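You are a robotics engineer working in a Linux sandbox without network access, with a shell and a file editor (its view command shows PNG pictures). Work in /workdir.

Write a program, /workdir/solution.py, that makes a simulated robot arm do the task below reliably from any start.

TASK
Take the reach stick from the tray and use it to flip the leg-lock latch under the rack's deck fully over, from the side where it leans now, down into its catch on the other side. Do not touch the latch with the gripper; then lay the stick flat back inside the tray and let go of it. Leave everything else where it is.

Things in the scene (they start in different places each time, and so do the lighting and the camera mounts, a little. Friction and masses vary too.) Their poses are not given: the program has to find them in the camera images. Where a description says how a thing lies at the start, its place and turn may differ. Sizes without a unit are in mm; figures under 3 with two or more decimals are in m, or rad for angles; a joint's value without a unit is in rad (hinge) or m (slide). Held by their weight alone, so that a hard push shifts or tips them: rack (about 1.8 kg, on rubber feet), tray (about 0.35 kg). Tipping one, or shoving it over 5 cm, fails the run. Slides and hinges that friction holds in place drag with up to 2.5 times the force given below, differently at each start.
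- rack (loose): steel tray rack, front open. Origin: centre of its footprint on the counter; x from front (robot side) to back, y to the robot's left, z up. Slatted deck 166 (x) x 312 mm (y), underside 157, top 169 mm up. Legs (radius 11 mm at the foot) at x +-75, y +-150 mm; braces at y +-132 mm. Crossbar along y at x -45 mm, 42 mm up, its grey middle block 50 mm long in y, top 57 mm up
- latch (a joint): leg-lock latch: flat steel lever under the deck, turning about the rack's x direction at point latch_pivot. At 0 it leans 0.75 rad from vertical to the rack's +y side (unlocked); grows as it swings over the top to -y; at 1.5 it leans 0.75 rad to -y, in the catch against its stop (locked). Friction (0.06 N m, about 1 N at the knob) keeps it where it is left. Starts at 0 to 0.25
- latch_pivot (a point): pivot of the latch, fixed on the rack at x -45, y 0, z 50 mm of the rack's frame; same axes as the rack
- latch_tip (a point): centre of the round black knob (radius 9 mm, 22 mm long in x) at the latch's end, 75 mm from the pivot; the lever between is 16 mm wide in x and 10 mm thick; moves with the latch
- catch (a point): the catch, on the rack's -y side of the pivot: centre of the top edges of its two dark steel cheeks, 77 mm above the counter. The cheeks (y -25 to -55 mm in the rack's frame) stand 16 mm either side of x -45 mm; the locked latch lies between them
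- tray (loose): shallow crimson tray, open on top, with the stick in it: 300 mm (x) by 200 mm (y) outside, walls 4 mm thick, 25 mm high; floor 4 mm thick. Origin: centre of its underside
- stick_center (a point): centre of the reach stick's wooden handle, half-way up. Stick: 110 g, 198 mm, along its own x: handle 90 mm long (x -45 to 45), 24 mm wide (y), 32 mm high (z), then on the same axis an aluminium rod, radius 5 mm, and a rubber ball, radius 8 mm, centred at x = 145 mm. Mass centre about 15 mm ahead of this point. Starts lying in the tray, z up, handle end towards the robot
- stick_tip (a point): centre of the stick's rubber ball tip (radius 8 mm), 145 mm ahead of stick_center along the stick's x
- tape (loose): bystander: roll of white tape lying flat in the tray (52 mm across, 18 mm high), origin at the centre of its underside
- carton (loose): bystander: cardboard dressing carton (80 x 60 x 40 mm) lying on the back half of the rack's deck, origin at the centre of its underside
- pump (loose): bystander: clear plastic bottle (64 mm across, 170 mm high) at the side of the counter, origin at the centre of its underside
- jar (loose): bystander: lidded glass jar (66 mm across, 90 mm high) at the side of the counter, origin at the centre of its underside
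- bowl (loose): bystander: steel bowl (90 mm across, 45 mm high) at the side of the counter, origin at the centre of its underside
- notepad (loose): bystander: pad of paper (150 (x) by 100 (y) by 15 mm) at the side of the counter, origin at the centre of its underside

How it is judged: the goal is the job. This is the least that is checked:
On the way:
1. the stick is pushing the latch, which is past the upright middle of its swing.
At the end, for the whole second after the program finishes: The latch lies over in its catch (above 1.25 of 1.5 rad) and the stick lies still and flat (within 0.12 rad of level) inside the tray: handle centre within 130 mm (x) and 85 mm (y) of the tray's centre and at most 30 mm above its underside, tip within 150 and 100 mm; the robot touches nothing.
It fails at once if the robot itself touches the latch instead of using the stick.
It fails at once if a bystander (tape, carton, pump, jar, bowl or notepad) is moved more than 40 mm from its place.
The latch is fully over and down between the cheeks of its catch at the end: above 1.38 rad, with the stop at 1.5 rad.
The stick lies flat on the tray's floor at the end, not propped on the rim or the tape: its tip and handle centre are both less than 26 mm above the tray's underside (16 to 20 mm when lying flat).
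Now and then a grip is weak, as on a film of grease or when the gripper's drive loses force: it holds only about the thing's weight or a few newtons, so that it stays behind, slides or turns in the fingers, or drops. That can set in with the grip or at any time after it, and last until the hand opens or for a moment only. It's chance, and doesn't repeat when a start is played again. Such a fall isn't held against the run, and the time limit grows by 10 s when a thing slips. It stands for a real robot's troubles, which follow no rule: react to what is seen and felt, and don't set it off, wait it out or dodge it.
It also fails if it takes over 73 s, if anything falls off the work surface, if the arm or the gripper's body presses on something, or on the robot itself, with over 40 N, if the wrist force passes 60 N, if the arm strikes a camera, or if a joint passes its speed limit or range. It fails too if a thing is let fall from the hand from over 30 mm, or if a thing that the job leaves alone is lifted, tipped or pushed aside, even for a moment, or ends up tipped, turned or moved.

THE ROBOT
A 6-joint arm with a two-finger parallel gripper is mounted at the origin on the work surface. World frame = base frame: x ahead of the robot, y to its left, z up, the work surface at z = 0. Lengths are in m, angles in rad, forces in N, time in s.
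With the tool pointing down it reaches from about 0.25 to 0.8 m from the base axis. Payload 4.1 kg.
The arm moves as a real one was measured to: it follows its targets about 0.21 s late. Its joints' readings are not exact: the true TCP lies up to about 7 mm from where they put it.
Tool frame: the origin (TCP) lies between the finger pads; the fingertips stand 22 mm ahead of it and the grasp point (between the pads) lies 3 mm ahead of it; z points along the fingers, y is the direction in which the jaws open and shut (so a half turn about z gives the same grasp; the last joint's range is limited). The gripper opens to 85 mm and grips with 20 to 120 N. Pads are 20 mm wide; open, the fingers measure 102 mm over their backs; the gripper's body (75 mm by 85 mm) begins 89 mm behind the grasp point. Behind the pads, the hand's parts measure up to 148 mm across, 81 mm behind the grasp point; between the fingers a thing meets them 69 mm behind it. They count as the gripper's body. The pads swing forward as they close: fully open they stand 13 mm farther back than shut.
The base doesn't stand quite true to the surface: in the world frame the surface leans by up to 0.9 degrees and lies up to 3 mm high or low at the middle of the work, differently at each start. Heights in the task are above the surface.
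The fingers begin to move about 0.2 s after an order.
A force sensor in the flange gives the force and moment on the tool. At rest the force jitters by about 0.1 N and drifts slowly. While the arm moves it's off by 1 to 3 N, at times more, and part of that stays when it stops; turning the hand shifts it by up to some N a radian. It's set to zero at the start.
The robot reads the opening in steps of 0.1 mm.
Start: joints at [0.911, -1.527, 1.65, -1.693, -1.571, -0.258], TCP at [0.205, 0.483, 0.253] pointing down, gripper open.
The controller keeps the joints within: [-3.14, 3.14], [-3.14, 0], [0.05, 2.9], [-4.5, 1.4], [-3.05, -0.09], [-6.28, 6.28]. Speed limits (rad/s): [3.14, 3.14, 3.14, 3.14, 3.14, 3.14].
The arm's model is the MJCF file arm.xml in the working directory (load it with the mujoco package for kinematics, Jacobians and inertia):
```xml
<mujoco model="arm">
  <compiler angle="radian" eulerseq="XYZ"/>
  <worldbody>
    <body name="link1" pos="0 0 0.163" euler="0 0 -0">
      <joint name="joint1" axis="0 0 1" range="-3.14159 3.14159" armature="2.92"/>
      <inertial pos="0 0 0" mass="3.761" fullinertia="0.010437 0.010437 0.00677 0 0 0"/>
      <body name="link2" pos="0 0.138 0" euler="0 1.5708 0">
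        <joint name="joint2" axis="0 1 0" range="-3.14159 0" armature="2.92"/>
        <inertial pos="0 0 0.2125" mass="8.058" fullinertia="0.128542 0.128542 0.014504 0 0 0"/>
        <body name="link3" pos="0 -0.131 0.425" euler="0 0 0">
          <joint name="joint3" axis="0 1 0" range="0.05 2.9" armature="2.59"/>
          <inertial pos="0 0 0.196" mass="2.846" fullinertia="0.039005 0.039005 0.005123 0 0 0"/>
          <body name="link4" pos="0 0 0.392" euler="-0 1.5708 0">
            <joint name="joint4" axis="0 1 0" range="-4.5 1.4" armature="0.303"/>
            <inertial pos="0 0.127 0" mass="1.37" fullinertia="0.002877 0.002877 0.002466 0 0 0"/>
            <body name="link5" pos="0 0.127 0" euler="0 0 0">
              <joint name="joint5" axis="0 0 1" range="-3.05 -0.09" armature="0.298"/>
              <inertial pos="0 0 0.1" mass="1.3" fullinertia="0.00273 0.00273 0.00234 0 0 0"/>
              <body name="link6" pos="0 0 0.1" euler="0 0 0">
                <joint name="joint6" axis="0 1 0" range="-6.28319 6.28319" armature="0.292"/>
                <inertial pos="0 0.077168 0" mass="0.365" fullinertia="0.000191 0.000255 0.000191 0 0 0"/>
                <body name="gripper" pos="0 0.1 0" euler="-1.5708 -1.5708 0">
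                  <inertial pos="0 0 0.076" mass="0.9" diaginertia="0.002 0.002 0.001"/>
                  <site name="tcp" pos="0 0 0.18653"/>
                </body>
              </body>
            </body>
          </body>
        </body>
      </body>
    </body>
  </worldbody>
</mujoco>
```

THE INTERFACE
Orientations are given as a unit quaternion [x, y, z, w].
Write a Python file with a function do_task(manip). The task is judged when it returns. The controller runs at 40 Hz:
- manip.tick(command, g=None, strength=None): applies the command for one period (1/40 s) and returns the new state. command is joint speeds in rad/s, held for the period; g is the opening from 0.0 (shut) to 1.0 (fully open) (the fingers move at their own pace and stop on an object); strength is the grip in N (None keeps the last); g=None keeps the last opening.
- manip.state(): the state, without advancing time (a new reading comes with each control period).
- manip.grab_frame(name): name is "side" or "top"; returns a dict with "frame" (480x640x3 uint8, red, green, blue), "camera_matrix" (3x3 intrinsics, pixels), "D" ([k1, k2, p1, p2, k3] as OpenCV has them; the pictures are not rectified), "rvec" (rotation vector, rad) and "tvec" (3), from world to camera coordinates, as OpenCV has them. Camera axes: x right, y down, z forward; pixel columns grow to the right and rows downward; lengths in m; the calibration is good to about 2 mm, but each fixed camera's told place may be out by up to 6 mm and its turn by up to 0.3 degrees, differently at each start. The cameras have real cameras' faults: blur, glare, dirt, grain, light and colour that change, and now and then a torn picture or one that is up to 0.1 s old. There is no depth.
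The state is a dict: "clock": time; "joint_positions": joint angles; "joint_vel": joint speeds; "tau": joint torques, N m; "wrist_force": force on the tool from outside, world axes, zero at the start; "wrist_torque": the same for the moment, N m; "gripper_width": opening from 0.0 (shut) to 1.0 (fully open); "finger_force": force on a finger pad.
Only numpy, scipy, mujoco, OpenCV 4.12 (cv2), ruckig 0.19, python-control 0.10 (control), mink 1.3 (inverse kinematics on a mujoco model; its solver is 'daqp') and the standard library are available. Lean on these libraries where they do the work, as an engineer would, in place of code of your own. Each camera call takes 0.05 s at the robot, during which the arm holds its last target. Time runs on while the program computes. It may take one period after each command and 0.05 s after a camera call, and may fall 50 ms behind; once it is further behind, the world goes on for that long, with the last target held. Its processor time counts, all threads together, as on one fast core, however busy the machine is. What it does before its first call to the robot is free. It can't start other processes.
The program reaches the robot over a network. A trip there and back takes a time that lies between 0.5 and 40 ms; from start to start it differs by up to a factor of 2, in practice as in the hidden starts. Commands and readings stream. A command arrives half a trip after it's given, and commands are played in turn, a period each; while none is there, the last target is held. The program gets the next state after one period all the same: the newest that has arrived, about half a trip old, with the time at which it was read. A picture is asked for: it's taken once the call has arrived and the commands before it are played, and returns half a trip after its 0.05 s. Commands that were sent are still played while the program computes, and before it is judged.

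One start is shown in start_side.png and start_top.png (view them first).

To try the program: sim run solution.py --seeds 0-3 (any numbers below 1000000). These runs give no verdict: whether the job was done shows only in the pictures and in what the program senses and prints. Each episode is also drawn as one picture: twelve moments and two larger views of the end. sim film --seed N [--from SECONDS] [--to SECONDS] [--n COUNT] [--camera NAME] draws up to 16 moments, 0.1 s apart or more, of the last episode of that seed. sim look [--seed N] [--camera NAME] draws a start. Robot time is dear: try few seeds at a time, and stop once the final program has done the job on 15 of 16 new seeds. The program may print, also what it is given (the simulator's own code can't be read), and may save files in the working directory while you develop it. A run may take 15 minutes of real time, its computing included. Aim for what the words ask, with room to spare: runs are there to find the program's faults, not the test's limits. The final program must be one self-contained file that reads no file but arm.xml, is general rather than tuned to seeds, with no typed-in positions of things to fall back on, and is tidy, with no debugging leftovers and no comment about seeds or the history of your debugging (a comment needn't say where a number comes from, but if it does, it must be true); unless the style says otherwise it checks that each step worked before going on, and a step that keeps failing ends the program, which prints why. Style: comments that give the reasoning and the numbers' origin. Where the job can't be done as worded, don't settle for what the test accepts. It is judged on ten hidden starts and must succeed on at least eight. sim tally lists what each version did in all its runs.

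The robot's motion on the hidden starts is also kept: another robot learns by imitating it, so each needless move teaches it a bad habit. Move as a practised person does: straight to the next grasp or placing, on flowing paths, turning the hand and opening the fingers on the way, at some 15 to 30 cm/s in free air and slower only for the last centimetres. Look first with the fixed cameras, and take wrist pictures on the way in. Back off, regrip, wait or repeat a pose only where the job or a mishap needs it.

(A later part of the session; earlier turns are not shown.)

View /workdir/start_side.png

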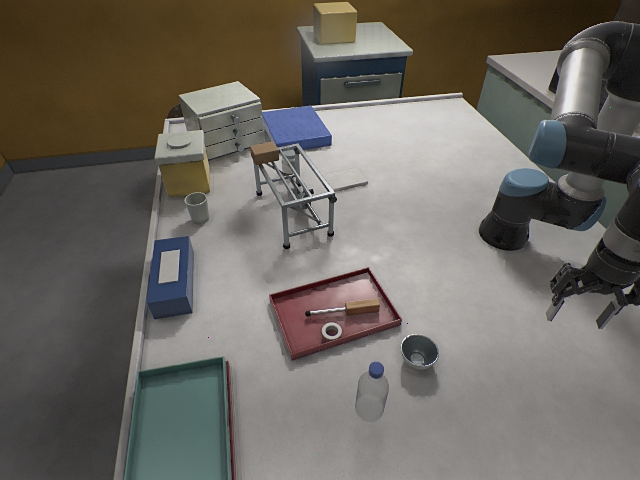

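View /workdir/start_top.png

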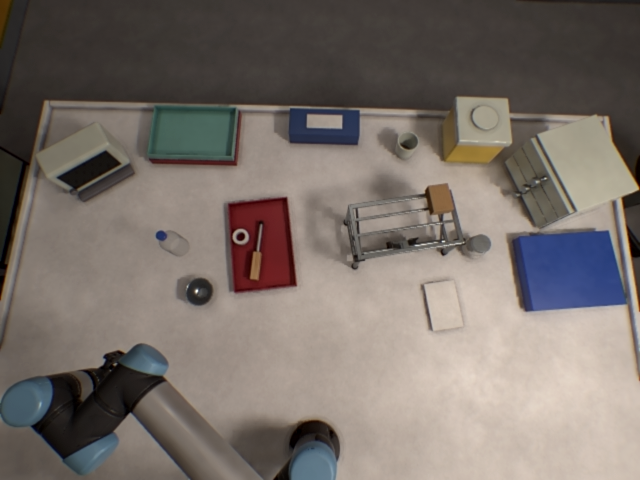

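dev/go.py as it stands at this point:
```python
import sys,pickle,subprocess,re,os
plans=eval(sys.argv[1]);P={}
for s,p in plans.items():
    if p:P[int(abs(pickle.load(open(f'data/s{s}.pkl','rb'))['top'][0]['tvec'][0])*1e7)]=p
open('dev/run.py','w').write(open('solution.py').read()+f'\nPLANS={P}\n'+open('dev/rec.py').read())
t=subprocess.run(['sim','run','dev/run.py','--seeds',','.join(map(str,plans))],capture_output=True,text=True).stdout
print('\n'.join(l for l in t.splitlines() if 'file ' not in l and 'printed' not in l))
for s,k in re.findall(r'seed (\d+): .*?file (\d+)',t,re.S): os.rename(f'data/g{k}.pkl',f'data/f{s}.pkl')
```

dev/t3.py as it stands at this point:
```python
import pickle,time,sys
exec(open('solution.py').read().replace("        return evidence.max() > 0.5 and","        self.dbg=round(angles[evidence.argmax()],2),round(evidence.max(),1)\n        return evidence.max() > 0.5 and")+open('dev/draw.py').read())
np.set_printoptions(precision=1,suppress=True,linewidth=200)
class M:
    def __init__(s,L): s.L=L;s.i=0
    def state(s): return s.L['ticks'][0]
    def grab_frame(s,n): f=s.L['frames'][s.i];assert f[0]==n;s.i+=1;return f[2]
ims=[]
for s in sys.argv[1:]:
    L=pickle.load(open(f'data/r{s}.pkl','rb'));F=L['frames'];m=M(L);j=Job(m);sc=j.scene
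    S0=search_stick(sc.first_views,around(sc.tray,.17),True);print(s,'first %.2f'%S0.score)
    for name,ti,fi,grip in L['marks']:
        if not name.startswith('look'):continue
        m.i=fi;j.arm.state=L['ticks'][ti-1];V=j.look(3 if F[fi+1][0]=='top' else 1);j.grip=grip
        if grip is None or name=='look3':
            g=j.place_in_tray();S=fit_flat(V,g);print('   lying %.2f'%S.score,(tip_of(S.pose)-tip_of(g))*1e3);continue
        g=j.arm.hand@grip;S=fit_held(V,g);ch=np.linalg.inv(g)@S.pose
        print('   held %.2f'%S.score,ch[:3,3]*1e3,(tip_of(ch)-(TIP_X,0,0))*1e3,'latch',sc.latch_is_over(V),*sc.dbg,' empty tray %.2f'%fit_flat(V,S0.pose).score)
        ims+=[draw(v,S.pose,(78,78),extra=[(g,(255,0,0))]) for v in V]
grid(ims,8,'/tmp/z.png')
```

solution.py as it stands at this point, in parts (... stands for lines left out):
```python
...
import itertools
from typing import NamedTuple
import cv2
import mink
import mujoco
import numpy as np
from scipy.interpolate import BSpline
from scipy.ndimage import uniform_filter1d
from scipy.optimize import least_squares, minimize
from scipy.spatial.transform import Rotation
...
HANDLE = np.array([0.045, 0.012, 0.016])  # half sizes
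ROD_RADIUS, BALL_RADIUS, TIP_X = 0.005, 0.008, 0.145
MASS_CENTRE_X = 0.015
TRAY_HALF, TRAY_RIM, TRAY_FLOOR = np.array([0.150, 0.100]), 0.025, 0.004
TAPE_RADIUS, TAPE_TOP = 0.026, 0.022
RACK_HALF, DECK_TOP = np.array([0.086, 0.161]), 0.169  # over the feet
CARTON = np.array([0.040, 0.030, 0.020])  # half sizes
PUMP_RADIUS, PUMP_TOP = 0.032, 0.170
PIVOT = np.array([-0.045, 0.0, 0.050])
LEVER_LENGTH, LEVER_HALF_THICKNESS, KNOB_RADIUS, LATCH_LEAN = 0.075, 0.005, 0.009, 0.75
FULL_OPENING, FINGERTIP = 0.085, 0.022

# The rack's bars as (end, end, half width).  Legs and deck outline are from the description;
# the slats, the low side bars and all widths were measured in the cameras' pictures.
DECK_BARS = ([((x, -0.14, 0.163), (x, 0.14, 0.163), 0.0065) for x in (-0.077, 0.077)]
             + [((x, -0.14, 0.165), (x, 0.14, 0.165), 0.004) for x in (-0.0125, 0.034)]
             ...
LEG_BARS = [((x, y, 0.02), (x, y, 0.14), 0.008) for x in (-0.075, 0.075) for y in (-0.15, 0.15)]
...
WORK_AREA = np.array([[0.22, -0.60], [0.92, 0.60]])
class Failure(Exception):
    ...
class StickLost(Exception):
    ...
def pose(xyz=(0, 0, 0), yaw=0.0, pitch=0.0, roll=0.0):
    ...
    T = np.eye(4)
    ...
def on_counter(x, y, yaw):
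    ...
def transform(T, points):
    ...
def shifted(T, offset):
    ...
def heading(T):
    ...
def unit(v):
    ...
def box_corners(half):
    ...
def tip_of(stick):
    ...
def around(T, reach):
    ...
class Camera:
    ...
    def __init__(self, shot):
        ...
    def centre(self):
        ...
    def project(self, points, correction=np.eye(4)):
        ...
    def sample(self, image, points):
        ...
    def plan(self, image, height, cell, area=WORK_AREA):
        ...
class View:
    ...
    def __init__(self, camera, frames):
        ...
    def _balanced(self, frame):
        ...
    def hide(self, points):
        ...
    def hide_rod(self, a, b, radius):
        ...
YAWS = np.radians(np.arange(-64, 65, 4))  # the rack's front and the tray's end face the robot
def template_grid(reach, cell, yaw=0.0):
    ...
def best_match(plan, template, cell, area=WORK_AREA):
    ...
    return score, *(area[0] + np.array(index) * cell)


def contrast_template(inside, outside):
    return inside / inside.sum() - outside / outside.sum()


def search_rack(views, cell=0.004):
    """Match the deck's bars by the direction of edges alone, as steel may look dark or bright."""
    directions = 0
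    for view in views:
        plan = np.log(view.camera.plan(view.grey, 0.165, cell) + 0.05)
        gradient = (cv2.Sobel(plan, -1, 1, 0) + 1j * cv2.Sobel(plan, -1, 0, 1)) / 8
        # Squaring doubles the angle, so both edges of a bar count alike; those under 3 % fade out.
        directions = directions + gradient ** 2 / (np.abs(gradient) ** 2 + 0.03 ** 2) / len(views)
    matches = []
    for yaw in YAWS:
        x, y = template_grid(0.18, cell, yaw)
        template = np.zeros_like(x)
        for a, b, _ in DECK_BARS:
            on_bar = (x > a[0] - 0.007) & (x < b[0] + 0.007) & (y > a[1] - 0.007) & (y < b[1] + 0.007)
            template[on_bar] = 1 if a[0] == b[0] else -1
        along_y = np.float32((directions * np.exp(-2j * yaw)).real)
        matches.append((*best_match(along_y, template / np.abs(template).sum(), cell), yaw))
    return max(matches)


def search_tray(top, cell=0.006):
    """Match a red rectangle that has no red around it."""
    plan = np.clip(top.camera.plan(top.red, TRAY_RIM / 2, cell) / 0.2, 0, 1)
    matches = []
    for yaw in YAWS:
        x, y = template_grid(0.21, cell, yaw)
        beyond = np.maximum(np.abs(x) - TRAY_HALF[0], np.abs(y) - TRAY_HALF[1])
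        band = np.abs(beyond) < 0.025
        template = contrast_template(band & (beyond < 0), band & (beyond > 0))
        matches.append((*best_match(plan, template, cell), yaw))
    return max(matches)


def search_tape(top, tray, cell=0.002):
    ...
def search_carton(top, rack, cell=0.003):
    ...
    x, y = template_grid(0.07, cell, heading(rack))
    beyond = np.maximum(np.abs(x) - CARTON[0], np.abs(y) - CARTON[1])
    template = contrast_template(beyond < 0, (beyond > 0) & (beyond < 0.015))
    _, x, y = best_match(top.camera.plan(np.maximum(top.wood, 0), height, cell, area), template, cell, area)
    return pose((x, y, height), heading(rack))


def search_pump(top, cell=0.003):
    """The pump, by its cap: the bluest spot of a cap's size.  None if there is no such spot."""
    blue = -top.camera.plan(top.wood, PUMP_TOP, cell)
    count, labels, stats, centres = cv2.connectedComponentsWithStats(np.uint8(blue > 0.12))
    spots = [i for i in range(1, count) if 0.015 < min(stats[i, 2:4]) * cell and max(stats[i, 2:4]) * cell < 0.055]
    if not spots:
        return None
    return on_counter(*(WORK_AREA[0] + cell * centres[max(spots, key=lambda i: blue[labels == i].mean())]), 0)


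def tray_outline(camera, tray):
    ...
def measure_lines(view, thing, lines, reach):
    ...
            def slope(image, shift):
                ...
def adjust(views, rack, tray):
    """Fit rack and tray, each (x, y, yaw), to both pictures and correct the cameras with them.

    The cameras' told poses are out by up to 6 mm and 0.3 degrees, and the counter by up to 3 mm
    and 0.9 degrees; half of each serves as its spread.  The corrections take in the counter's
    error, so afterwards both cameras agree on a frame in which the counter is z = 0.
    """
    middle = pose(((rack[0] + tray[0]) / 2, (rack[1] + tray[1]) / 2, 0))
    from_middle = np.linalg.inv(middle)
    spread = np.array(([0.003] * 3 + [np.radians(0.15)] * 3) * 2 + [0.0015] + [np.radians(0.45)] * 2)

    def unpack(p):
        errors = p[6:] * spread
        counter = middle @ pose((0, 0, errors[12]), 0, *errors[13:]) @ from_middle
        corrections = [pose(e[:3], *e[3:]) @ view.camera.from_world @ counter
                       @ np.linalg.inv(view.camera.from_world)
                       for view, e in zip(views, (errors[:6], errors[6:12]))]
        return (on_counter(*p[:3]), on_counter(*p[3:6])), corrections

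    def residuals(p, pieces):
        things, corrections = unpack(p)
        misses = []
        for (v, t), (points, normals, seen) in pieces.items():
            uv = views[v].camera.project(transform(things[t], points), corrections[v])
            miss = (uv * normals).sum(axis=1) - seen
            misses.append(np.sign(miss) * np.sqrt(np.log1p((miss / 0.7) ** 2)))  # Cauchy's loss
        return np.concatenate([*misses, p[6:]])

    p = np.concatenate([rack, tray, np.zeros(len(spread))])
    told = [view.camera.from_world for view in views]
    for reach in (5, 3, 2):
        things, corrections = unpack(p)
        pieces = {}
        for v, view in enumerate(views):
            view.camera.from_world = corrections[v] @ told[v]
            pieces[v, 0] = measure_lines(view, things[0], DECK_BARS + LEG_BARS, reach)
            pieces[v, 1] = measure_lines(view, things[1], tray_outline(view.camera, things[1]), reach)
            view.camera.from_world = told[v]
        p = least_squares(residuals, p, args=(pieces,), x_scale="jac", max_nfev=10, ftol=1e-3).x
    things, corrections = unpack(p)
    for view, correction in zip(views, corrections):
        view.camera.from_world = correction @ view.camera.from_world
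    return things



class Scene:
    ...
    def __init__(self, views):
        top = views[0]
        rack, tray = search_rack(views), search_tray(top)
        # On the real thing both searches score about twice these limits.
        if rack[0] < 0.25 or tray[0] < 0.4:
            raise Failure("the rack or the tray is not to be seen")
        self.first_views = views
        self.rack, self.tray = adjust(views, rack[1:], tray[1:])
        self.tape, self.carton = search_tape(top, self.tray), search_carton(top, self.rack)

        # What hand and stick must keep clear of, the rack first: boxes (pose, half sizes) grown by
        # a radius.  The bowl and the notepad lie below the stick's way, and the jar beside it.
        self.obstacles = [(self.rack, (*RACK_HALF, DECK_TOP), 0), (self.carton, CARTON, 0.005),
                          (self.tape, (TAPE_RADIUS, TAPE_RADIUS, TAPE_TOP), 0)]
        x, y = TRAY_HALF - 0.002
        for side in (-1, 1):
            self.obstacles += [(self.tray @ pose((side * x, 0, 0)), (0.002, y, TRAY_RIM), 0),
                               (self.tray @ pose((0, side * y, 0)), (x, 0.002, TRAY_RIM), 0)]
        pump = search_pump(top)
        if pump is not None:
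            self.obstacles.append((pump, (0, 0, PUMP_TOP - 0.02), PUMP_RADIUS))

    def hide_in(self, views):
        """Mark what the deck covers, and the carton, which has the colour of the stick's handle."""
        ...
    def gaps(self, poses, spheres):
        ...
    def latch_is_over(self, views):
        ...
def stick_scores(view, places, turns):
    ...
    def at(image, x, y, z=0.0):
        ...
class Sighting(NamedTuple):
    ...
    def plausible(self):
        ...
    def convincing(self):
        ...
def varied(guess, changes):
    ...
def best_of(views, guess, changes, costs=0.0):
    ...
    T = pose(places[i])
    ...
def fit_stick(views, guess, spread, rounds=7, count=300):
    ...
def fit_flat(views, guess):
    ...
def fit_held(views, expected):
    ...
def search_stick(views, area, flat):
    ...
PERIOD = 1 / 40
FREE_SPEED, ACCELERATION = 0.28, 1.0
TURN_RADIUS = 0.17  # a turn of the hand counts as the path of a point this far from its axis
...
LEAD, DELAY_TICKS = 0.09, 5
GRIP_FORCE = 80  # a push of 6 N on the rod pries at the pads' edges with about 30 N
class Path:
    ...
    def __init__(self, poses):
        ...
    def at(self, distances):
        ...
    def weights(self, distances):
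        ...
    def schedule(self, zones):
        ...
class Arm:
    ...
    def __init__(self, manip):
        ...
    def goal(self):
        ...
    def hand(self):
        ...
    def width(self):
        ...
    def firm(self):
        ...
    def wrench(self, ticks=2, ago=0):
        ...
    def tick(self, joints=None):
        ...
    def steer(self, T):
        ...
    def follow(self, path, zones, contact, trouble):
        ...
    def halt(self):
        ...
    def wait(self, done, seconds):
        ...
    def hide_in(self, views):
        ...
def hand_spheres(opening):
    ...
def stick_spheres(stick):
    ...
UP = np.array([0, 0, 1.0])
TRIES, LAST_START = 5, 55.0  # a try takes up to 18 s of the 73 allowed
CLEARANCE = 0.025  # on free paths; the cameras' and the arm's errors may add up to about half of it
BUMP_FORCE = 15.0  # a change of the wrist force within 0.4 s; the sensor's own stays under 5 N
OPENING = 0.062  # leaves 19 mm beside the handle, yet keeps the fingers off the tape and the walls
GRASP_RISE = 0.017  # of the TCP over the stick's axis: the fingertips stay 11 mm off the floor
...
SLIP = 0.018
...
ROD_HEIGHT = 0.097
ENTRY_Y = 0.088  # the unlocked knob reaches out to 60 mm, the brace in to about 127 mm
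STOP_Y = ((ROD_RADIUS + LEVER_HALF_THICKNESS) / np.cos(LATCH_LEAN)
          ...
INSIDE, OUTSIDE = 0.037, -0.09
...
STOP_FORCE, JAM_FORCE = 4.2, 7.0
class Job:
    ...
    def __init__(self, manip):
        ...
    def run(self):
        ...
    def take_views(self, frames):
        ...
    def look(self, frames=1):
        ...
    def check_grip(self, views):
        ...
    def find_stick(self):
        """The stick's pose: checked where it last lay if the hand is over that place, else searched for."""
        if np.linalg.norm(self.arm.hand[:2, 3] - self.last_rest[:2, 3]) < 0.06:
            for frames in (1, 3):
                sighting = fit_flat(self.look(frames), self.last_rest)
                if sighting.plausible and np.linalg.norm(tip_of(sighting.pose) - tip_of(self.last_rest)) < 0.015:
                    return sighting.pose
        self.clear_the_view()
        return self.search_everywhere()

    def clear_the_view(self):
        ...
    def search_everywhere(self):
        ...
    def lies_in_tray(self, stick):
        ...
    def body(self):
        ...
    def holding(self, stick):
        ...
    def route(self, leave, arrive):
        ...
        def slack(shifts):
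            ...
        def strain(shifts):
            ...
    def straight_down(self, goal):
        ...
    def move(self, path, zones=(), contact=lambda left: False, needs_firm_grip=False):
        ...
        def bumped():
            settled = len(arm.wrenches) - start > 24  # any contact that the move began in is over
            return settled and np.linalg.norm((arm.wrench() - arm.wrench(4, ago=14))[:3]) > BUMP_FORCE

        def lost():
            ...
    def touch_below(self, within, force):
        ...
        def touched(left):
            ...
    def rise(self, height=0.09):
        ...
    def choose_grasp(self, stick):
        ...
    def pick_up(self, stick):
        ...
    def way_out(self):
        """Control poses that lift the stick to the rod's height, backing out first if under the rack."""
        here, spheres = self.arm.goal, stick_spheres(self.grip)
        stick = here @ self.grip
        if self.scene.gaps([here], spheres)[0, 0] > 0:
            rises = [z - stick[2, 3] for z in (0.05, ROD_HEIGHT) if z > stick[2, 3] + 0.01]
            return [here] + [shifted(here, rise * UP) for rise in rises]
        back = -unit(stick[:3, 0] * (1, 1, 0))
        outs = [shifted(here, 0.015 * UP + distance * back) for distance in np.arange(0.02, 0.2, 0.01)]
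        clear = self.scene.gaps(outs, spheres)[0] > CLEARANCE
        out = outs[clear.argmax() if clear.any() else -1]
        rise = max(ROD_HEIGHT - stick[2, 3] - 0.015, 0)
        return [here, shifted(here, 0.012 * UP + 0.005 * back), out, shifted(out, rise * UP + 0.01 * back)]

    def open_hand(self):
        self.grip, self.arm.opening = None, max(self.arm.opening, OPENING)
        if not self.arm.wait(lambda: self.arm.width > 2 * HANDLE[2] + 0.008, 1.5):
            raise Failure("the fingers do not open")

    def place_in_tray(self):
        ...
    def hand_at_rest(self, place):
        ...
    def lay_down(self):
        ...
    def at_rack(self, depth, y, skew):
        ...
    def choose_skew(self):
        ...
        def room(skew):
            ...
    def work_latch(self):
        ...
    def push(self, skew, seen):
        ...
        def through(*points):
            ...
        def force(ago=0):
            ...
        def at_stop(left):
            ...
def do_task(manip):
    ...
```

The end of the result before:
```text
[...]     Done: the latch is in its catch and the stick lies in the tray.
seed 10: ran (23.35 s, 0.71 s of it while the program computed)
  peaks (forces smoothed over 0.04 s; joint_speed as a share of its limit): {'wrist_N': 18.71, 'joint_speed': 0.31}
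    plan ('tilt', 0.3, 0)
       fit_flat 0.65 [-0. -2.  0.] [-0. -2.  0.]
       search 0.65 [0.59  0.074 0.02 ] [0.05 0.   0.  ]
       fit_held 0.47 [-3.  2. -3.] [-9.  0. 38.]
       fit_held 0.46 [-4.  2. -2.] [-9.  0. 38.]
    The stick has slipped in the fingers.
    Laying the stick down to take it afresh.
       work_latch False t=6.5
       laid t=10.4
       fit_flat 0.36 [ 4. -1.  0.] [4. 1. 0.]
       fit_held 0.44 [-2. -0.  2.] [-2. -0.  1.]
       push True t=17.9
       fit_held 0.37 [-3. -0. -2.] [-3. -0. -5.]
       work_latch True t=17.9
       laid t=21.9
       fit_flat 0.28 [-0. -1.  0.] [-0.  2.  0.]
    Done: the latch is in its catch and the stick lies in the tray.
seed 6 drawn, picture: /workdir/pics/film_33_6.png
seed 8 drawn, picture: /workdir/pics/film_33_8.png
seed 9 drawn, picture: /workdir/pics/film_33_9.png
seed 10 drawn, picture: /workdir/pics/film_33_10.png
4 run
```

```bash
cd /workdir; sim film --seed 9 --from 8 --to 17 --n 12; sim tally | tail -3; sed -i 's#data/r{s}#data/{s}#' dev/plot.py; python dev/plot.py f8 f9
```

View /workdir/pics/film_33_9.png

View /tmp/p.png

```text
picture: /workdir/pics/part_0_9.png
version 6, dev/run.py: 8 runs, on seeds 4-5,7,12,14-17; peak wrist force 24 N, highest fall 0 mm, largest shift of a thing to be left alone 0 mm
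version 7, dev/run.py: 4 runs, on seeds 6,8-10; peak wrist force 19 N, highest fall 62 mm, largest shift of a thing to be left alone 0 mm
The program as it stands hasn't run.
```

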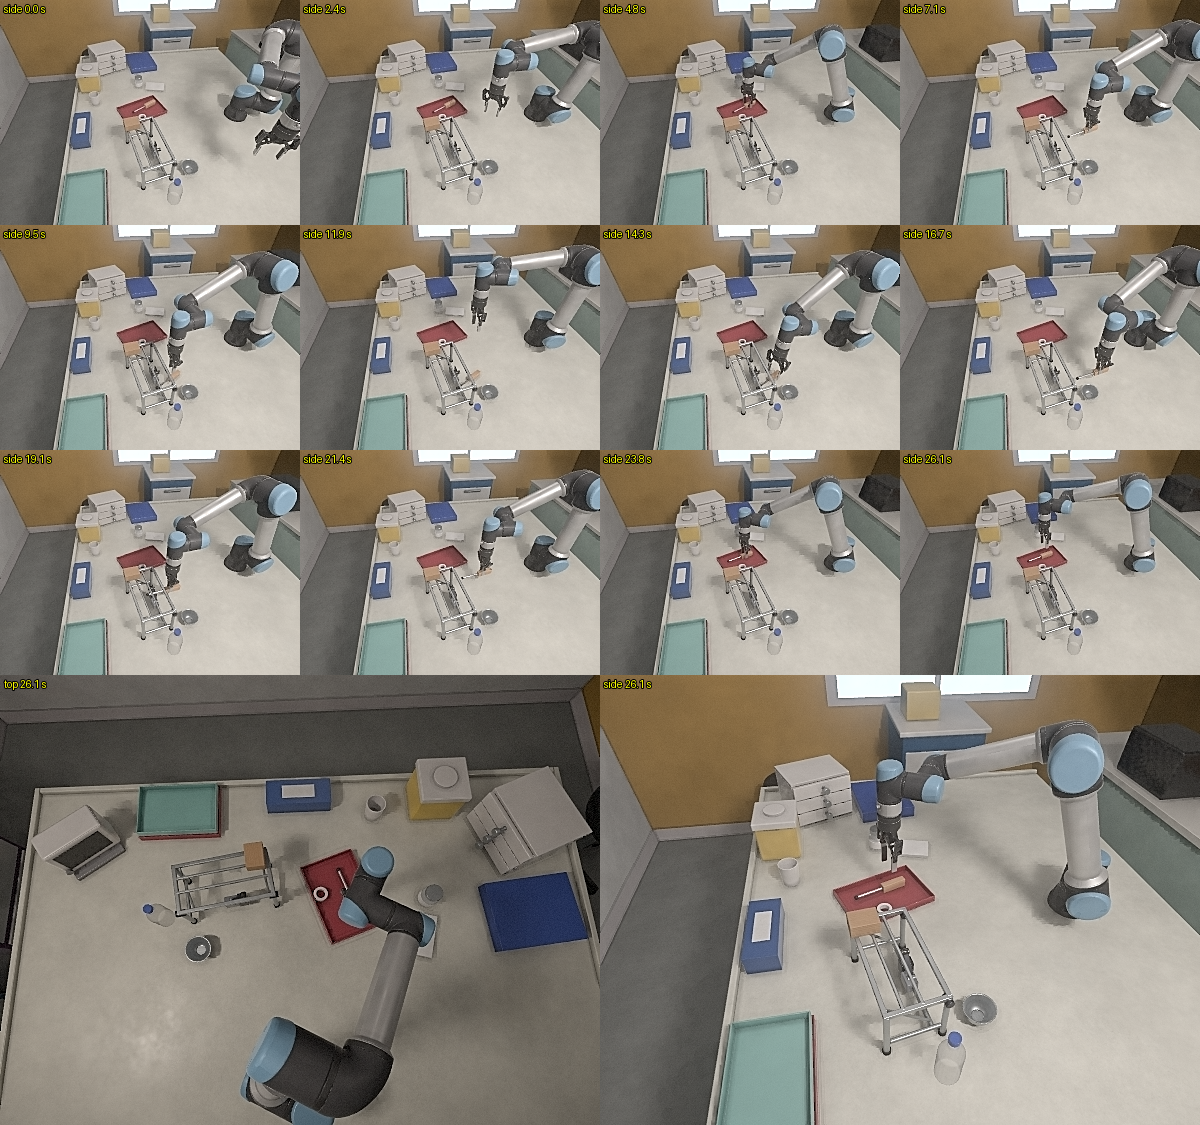

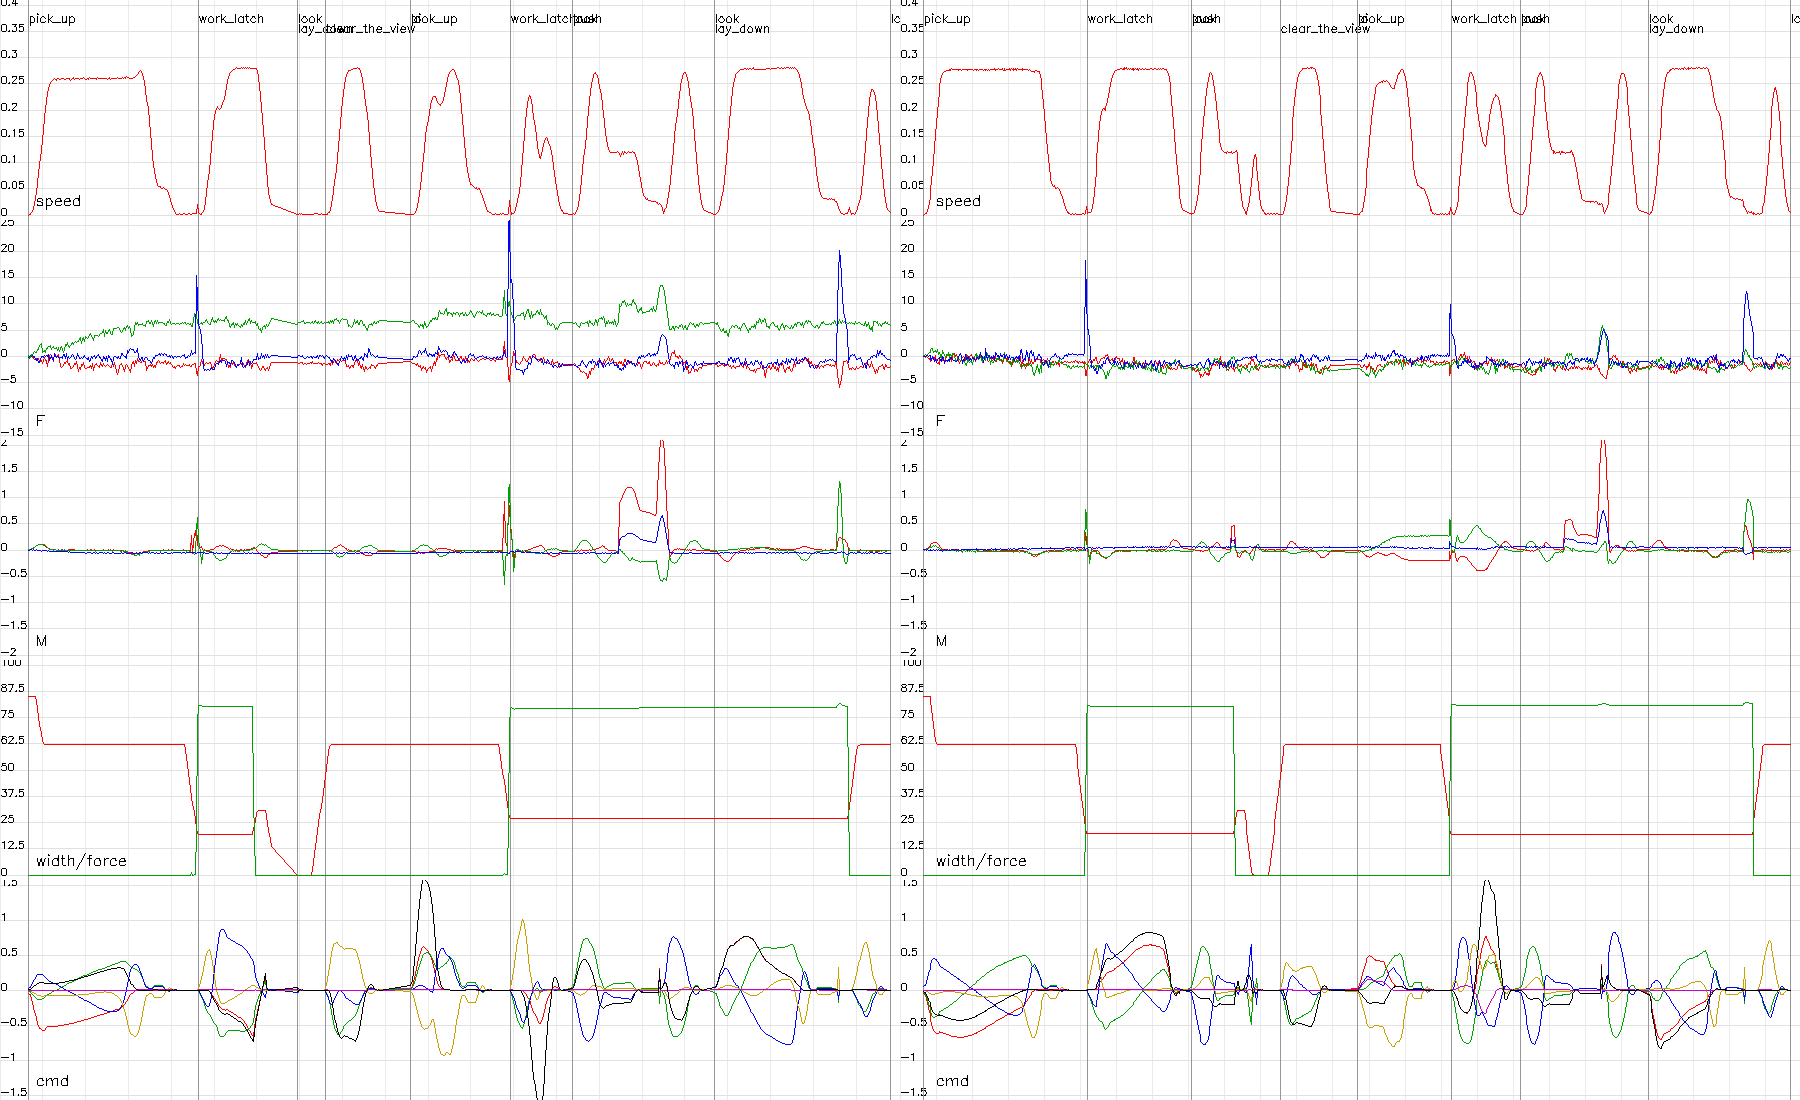

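```bash
cd /workdir; python - <<'E'
s=open('solution.py').read()
def rep(a,b):
    global s
    assert s.count(a)==1,(s.count(a),a); s=s.replace(a,b)
rep('PUMP_RADIUS, PUMP_TOP = 0.032, 0.170\n','PUMP_RADIUS, PUMP_TOP = 0.032, 0.170\nBOWL_RADIUS, BOWL_TOP = 0.045, 0.045\n')
a=s.index('def search_rack');b=s.index('    matches = []',a)
s=s[:a]+'''def edge_directions(view, height, cell):
    """A map of edges as complex numbers of length up to 1; those under 3 % a cell fade out.

    The angle is twice the gradient's, so dark and bright edges count alike: steel may look either.
    """
    plan = np.log(view.camera.plan(view.grey, height, cell) + 0.05)
    gradient = (cv2.Sobel(plan, -1, 1, 0) + 1j * cv2.Sobel(plan, -1, 0, 1)) / 8
    return gradient ** 2 / (np.abs(gradient) ** 2 + 0.03 ** 2)


def search_rack(views, cell=0.004):
    """Match the directions of the deck's bars in both views: (score, x, y, yaw)."""
    directions = np.mean([edge_directions(view, 0.165, cell) for view in views], axis=0)
'''+s[b:]
rep('"""Match a red rectangle that has no red around it."""','"""Match a red rectangle that has no red around it: (score, x, y, yaw)."""')
rep('def search_pump(','''def search_bowl(top, cell=0.004):
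    """Match the bowl's round rim; None if there is no such circle."""
    x, y = template_grid(BOWL_RADIUS + 0.01, cell)
    rim = np.abs(np.hypot(x, y) - BOWL_RADIUS) < 0.005
    radial = rim * np.exp(2j * np.arctan2(y, x)) / rim.sum()
    directions = edge_directions(top, BOWL_TOP, cell)
    response = sum(cv2.filter2D(np.float32(part(directions)), -1, np.float32(part(radial)))
                   for part in (np.real, np.imag))
    _, score, _, index = cv2.minMaxLoc(response)
    return on_counter(*(WORK_AREA[0] + np.array(index) * cell), 0) if score > 0.5 else None


def search_pump(''')
rep("a radius.  The bowl and the notepad lie below the stick's way, and the jar beside it.","a radius.  The notepad lies below the stick's way and the jar beside it, so they have none.")
rep('''        pump = search_pump(top)
''','''        pump, bowl = search_pump(top), search_bowl(top)
''')
rep('''(0, 0, PUMP_TOP - 0.02), PUMP_RADIUS))
''','''(0, 0, PUMP_TOP - 0.02), PUMP_RADIUS))
        if bowl is not None:
            self.obstacles.append((bowl, (BOWL_RADIUS - 0.01, BOWL_RADIUS - 0.01, BOWL_TOP - 0.01), 0.01))
''')
a=s.index('        back = -unit(stick[:3, 0]');b=s.index('    def open_hand')
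s=s[:a]+'''        # A rod that leans on the crossbar (42 mm up) has room to rise; one that lies under it has not.
        tip_height = tip_of(stick)[2]
        lift = np.clip(0.135 - tip_height, 0.012, 0.055) if tip_height > 0.04 else 0.012
        back = -unit(stick[:3, 0] * (1, 1, 0))
        outs = [shifted(here, lift * UP + distance * back) for distance in np.arange(0.02, 0.2, 0.01)]
        clear = self.scene.gaps(outs, spheres)[0] > CLEARANCE
        out = outs[clear.argmax() if clear.any() else -1]
        rise = max(ROD_HEIGHT - stick[2, 3] - lift, 0)
        return [here, shifted(here, lift * UP + 0.005 * back), out, shifted(out, rise * UP + 0.01 * back)]

'''+s[b:]
rep('''            settled = len(arm.wrenches) - start > 24  # any contact that the move began in is over
            return settled and np.linalg.norm((arm.wrench() - arm.wrench(4, ago=14))[:3]) > BUMP_FORCE
''','''            ago = min(len(arm.wrenches) - start - 14, 14)  # first any contact at the start must end
            return ago > 0 and np.linalg.norm((arm.wrench() - arm.wrench(ago=ago))[:3]) > BUMP_FORCE
''')
rep('''                if sighting.plausible and np.linalg.norm(tip_of(sighting.pose) - tip_of(self.last_rest)) < 0.015:
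''','''                change = np.linalg.inv(self.last_rest) @ sighting.pose
                # To the side camera, a stick propped on something looks turned.
                if sighting.plausible and np.linalg.norm(change[:3, 3]) < 0.02 and abs(heading(change)) < 0.08:
''')
rep('''        if np.linalg.norm(self.arm.hand[:2, 3] - self.last_rest[:2, 3]) < 0.06:
''','''        over_it = np.linalg.norm(self.arm.hand[:2, 3] - self.last_rest[:2, 3]) < 0.06
        if over_it and self.lies_in_tray(self.last_rest):
''')
rep('''"""The stick's pose: checked where it last lay if the hand is over that place, else searched for."""''','''"""The stick's pose: confirmed where it last lay in the tray, or else searched for."""''')
open('solution.py','w').write(s)
E
cat > /tmp/b.py <<'E'
import pickle,glob
exec(open('solution.py').read().replace("    return on_counter(*(WORK_AREA[0] + np.array(index) * cell), 0) if score > 0.5 else None","    cv2.circle(response,index,12,0,-1);return round(score,2),(WORK_AREA[0] + np.array(index) * cell).round(2),round(response.max(),2)"))
for s in range(14):
    d=pickle.load(open(f'data/s{s}.pkl','rb'));v=View(Camera(d['top'][0]),[f['frame'] for f in d['top'][:3]]);print(s,search_bowl(v))
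E
python /tmp/b.py
python dev/go.py "{13:('work_latch',0.6,.3),5:('push',2.35,.3),3:('lay_down',1.1,.3),12:('tilt',-.25,0.012)}"
```

```text
0 (0.7, array([0.47, 0.45]), np.float32(0.5))
1 (0.72, array([0.42, 0.43]), np.float32(0.4))
2 (0.72, array([0.47, 0.36]), np.float32(0.43))
3 (0.69, array([0.47, 0.44]), np.float32(0.56))
4 (0.82, array([0.44, 0.42]), np.float32(0.47))
5 (0.67, array([0.45, 0.44]), np.float32(0.47))
6 (0.72, array([0.45, 0.41]), np.float32(0.54))
7 (0.79, array([0.47, 0.41]), np.float32(0.51))
8 (0.75, array([0.48, 0.42]), np.float32(0.41))
9 (0.69, array([0.48, 0.36]), np.float32(0.43))
10 (0.69, array([0.5 , 0.36]), np.float32(0.42))
11 (0.69, array([0.45, 0.43]), np.float32(0.38))
12 (0.69, array([0.4 , 0.45]), np.float32(0.45))
13 (0.62, array([0.42, 0.39]), np.float32(0.49))
seed 13: ran (24.2 s, 1.01 s of it while the program computed)
  peaks (forces smoothed over 0.04 s; joint_speed as a share of its limit): {'wrist_N': 15.83, 'joint_speed': 0.46}
    plan ('work_latch', 0.6, 0.3)
       fit_flat 0.66 [-2. -0.  0.] [-2. -1.  0.]
       search 0.66 [ 0.556 -0.142  0.02 ] [-0.53  0.    0.  ]
       fit_held -0.05 [-31.   1.  11.] [-31.   1.  13.]
       fit_held -0.05 [-30.   0.  12.] [-30.   0.  13.]
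    Laying the stick down to take it afresh.
       work_latch False t=6.3
    The fingers are empty; looking for the stick.
       search 0.60 [ 0.449 -0.062  0.021] [-0.94 -0.13 -0.  ]
       fit_held 0.38 [-2.  2. -1.] [ -2.   0. -13.]
       push True t=18.2
       fit_held 0.37 [-3.  1. -1.] [-3.  0. -8.]
       work_latch True t=18.2
       laid t=22.7
       fit_flat 0.37 [-2. -3.  0.] [-2. -1.  0.]
    Done: the latch is in its catch and the stick lies in the tray.
seed 5: stopped at 17.17 s: the force at the wrist passed 60 N (17.17 s, 0.82 s of it while the program computed)
  peaks (forces smoothed over 0.04 s; joint_speed as a share of its limit): {'wrist_N': 60.14, 'joint_speed': 0.35}
    plan ('push', 2.35, 0.3)
       fit_flat 0.59 [-0.  1.  0.] [-0. -0.  0.]
       search 0.59 [ 0.602 -0.179  0.02 ] [-0.69  0.    0.  ]
       fit_held 0.52 [-0. -2. -6.] [ -0.  -4. -14.]
    The fingers are empty; looking for the stick.
       search 0.32 [0.496 0.184 0.007] [0.53 0.07 0.  ]
seed 3: ran (20.27 s, 0.84 s of it while the program computed)
  peaks (forces smoothed over 0.04 s; joint_speed as a share of its limit): {'wrist_N': 9.29, 'joint_speed': 0.23}
    plan ('lay_down', 1.1, 0.3)
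       fit_flat 0.68 [-0.  1.  0.] [-0.  6.  0.]
       search 0.68 [ 0.547 -0.2    0.02 ] [-0.28  0.    0.  ]
    The fingers are empty; looking for the stick.
       fit_flat 0.39 [-1. -3.  0.] [-1. -3.  0.]
       fit_held 0.37 [ 1. -1. -1.] [ 1. -2. -7.]
       push True t=13.5
       fit_held 0.41 [ 1. -1. -2.] [ 1. -1. -4.]
       work_latch True t=13.5
    The fingers are empty; looking for the stick.
       fit_flat -0.24 [10.  2.  0.] [10. 10.  0.]
       fit_flat -0.25 [9. 3. 0.] [ 8. 10.  0.]
       search 0.68 [ 0.588 -0.201  0.014] [-0.42 -0.04  0.  ]
    Done: the latch is in its catch and the stick lies in the tray.
seed 12: ran (26.82 s, 0.84 s of it while the program computed)
  peaks (forces smoothed over 0.04 s; joint_speed as a share of its limit): {'wrist_N': 15.55, 'joint_speed': 0.39}
    plan ('tilt', -0.25, 0.012)
       fit_flat 0.52 [0. 1. 0.] [ 0. -4.  0.]
       search 0.52 [ 0.617 -0.067  0.02 ] [-0.35  0.    0.  ]
       fit_held 0.37 [-10.  -2.   6.] [-14.   1. -27.]
       fit_held 0.36 [-10.  -2.   6.] [-14.   2. -26.]
    The stick has slipped in the fingers.
    Laying the stick down to take it afresh.
       work_latch False t=7.6
       laid t=12.5
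       fit_flat 0.26 [0. 2. 0.] [ 0. -1.  0.]
       fit_held 0.41 [0. 1. 0.] [ 0.  4. -2.]
       push True t=21.1
       fit_held 0.37 [-1.  3.  9.] [-1.  4. -3.]
       work_latch True t=21.1
       laid t=25.4
       fit_flat 0.27 [-1.  1.  0.] [-1.  2.  0.]
    Done: the latch is in its catch and the stick lies in the tray.
seed 3 drawn, picture: /workdir/pics/film_37_3.png
seed 5 drawn, picture: /workdir/pics/film_37_5.png
seed 12 drawn, picture: /workdir/pics/film_37_12.png
seed 13 drawn, picture: /workdir/pics/film_37_13.png
4 run
```

```bash
cd /workdir; ls data | grep "^[fg]"; sim film --seed 5 --from 10.5 --to 17.2 --n 12; python dev/plot.py f3
```

View /workdir/pics/film_37_5.png

View /tmp/p.png

```text
f10.pkl
f12.pkl
f13.pkl
f3.pkl
f5.pkl
f6.pkl
f8.pkl
f9.pkl
picture: /workdir/pics/part_1_5.png
```

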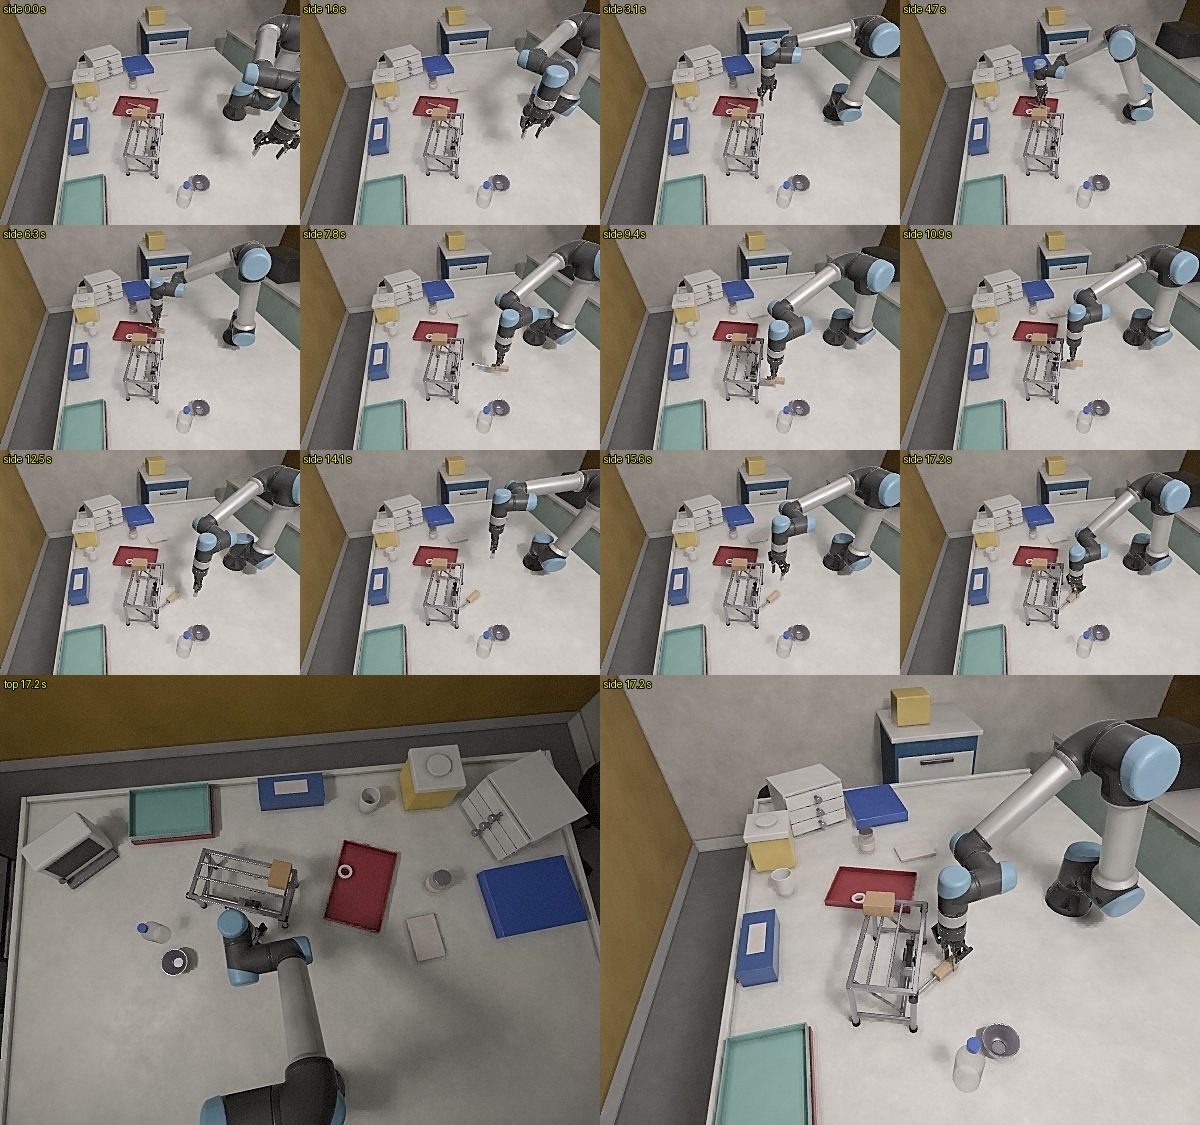

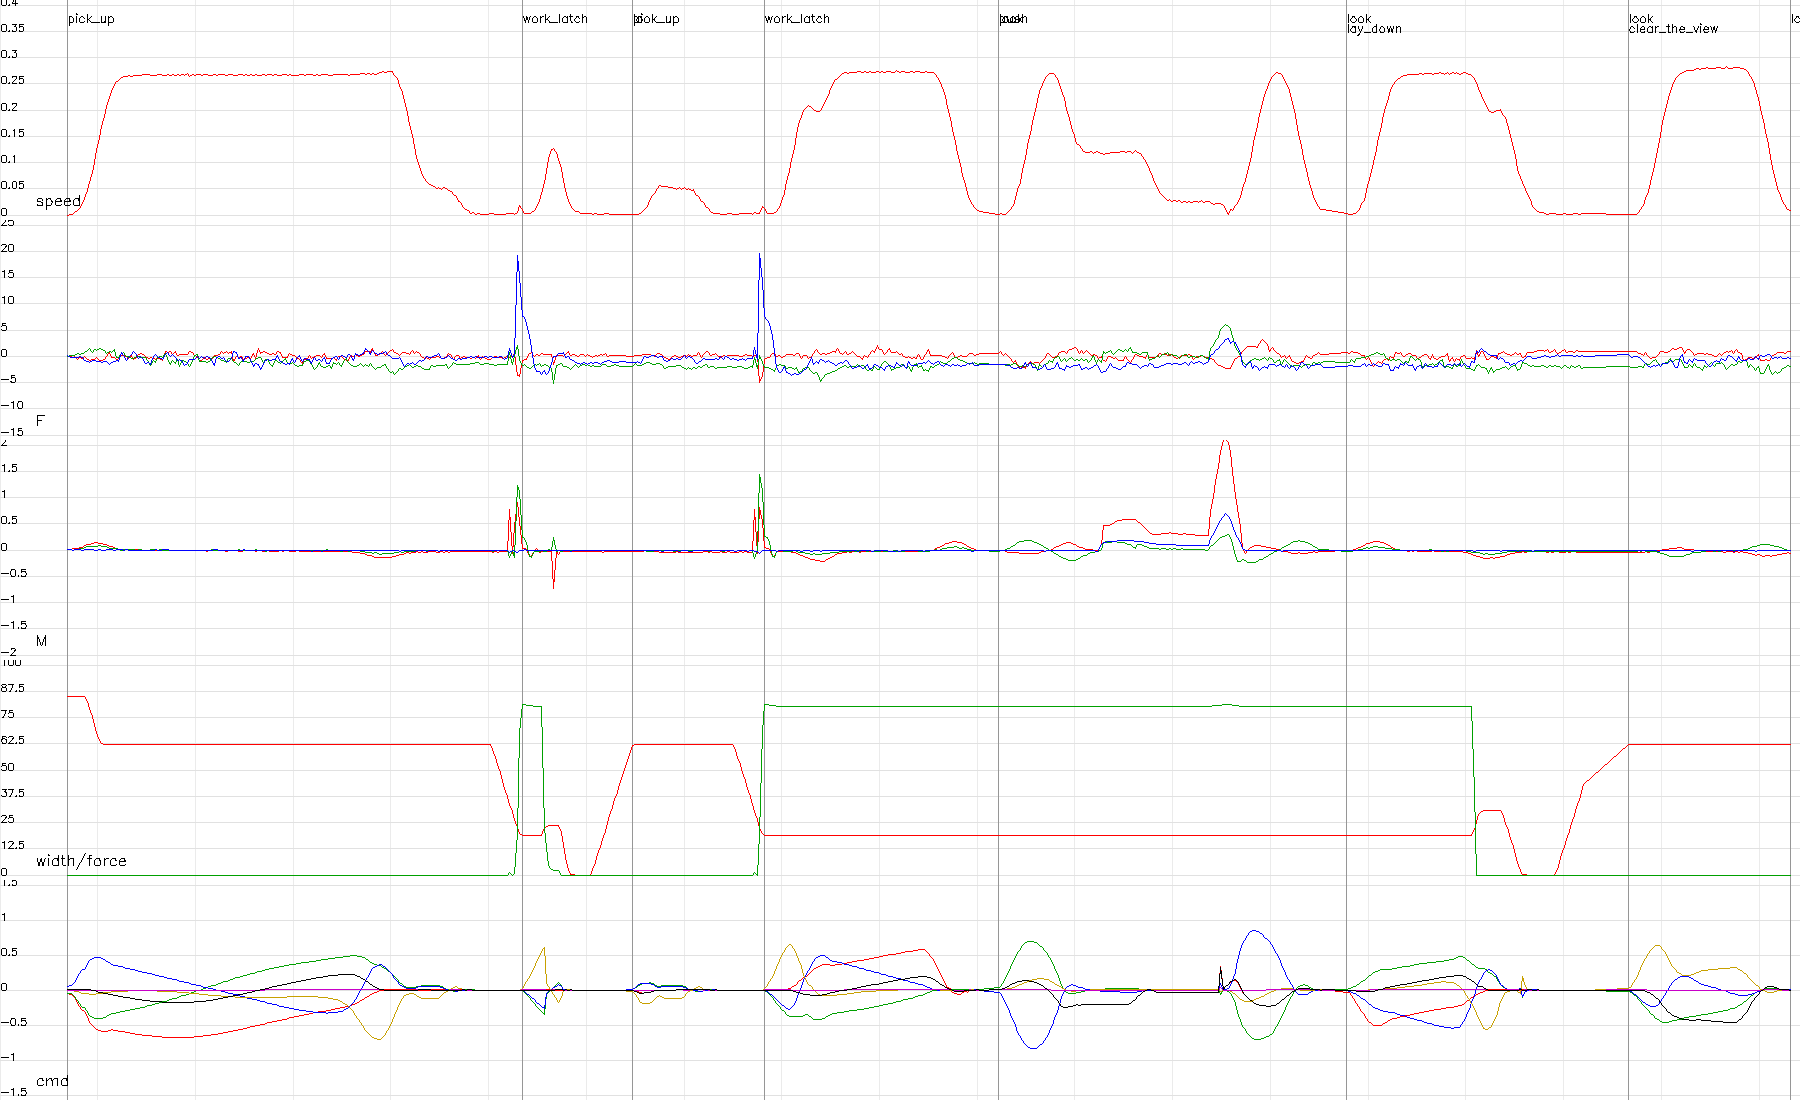

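```bash
cd /workdir; cat > /tmp/b.py <<'E'
import pickle,sys
exec(open('solution.py').read().replace("    things, corrections = unpack(p)\n    for view, correction","    adjust.e=p[18:]*spread[12:];adjust.m=middle\n    things, corrections = unpack(p)\n    for view, correction"))
np.set_printoptions(precision=1,suppress=True,linewidth=200)
class M:
    def __init__(s,L): s.L=L;s.i=0
    def state(s): return s.L['ticks'][0]
    def grab_frame(s,n): f=s.L['frames'][s.i];s.i+=1;return f[2]
R=[]
for s in '0 1 2 3 4 5 7 11 12 14 15 16 17'.split():
    L=pickle.load(open(f'data/r{s}.pkl','rb'));F=L['frames'];m=M(L);j=Job(m);sc=j.scene
    S0=search_stick(sc.first_views,around(sc.tray,.17),True)
    C=adjust.m@pose((0,0,adjust.e[0]),0,*adjust.e[1:])@np.linalg.inv(adjust.m)
    h=lambda p:transform(C,(*p[:2],0))[2]
    name,ti,fi,grip=[k for k in L['marks'] if k[0].startswith('look')][0]
    m.i=fi;j.arm.state=L['ticks'][ti-1];V=j.look();j.grip=grip
    g=j.arm.hand@grip;S=fit_held(V,g);p=(.108,0,0)
    dz=(transform(S.pose,p)-transform(g,p))[2];d=transform(g,p)-transform(S0.pose,p)
    pred=-(h(transform(g,p))-h(transform(S0.pose,p)))
    R.append((dz*1e3,pred*1e3,d[0],d[1]));print(s,np.array(R[-1][:2]),np.degrees(adjust.e[1:]).round(2),round(adjust.e[0]*1e3,1))
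R=np.array(R);print(np.corrcoef(R[:,0],R[:,1])[0,1],np.polyfit(R[:,1],R[:,0],1),np.sqrt((R[:,0]**2).mean()),np.sqrt(((R[:,0]-R[:,1])**2).mean()))
E
python /tmp/b.py
```

```text
0 [1.3 0.9] [-0.1  0.2] -0.4
1 [-2.8 -3.3] [0.4 0.3] -0.4
2 [-2.3  1.9] [-0.2  0.4] -0.9
3 [-2.9 -1.6] [-0.3  0.3] -0.4
4 [ 1.1 -1.5] [ 0.4 -0.1] -0.9
5 [-10.6 -10.7] [0.2 1. ] -0.6
7 [-6.3 -6.5] [-0.2  0.9] -0.4
11 [-1.1 -0.4] [0.3 0.1] -0.3
12 [-1.8 -0.7] [-0.1  0.2] 0.2
14 [-1.   0.8] [-0.2  0. ] -0.4
15 [-1.9  0.8] [0.1 0.5] -1.0
16 [-1.2 -1.5] [0.1 0.2] 0.4
17 [1.2 0.7] [-0.2  0.1] -0.4
0.8756056034188019 [ 0.8 -0.8] 3.814252578709213 1.7229025383346002
```

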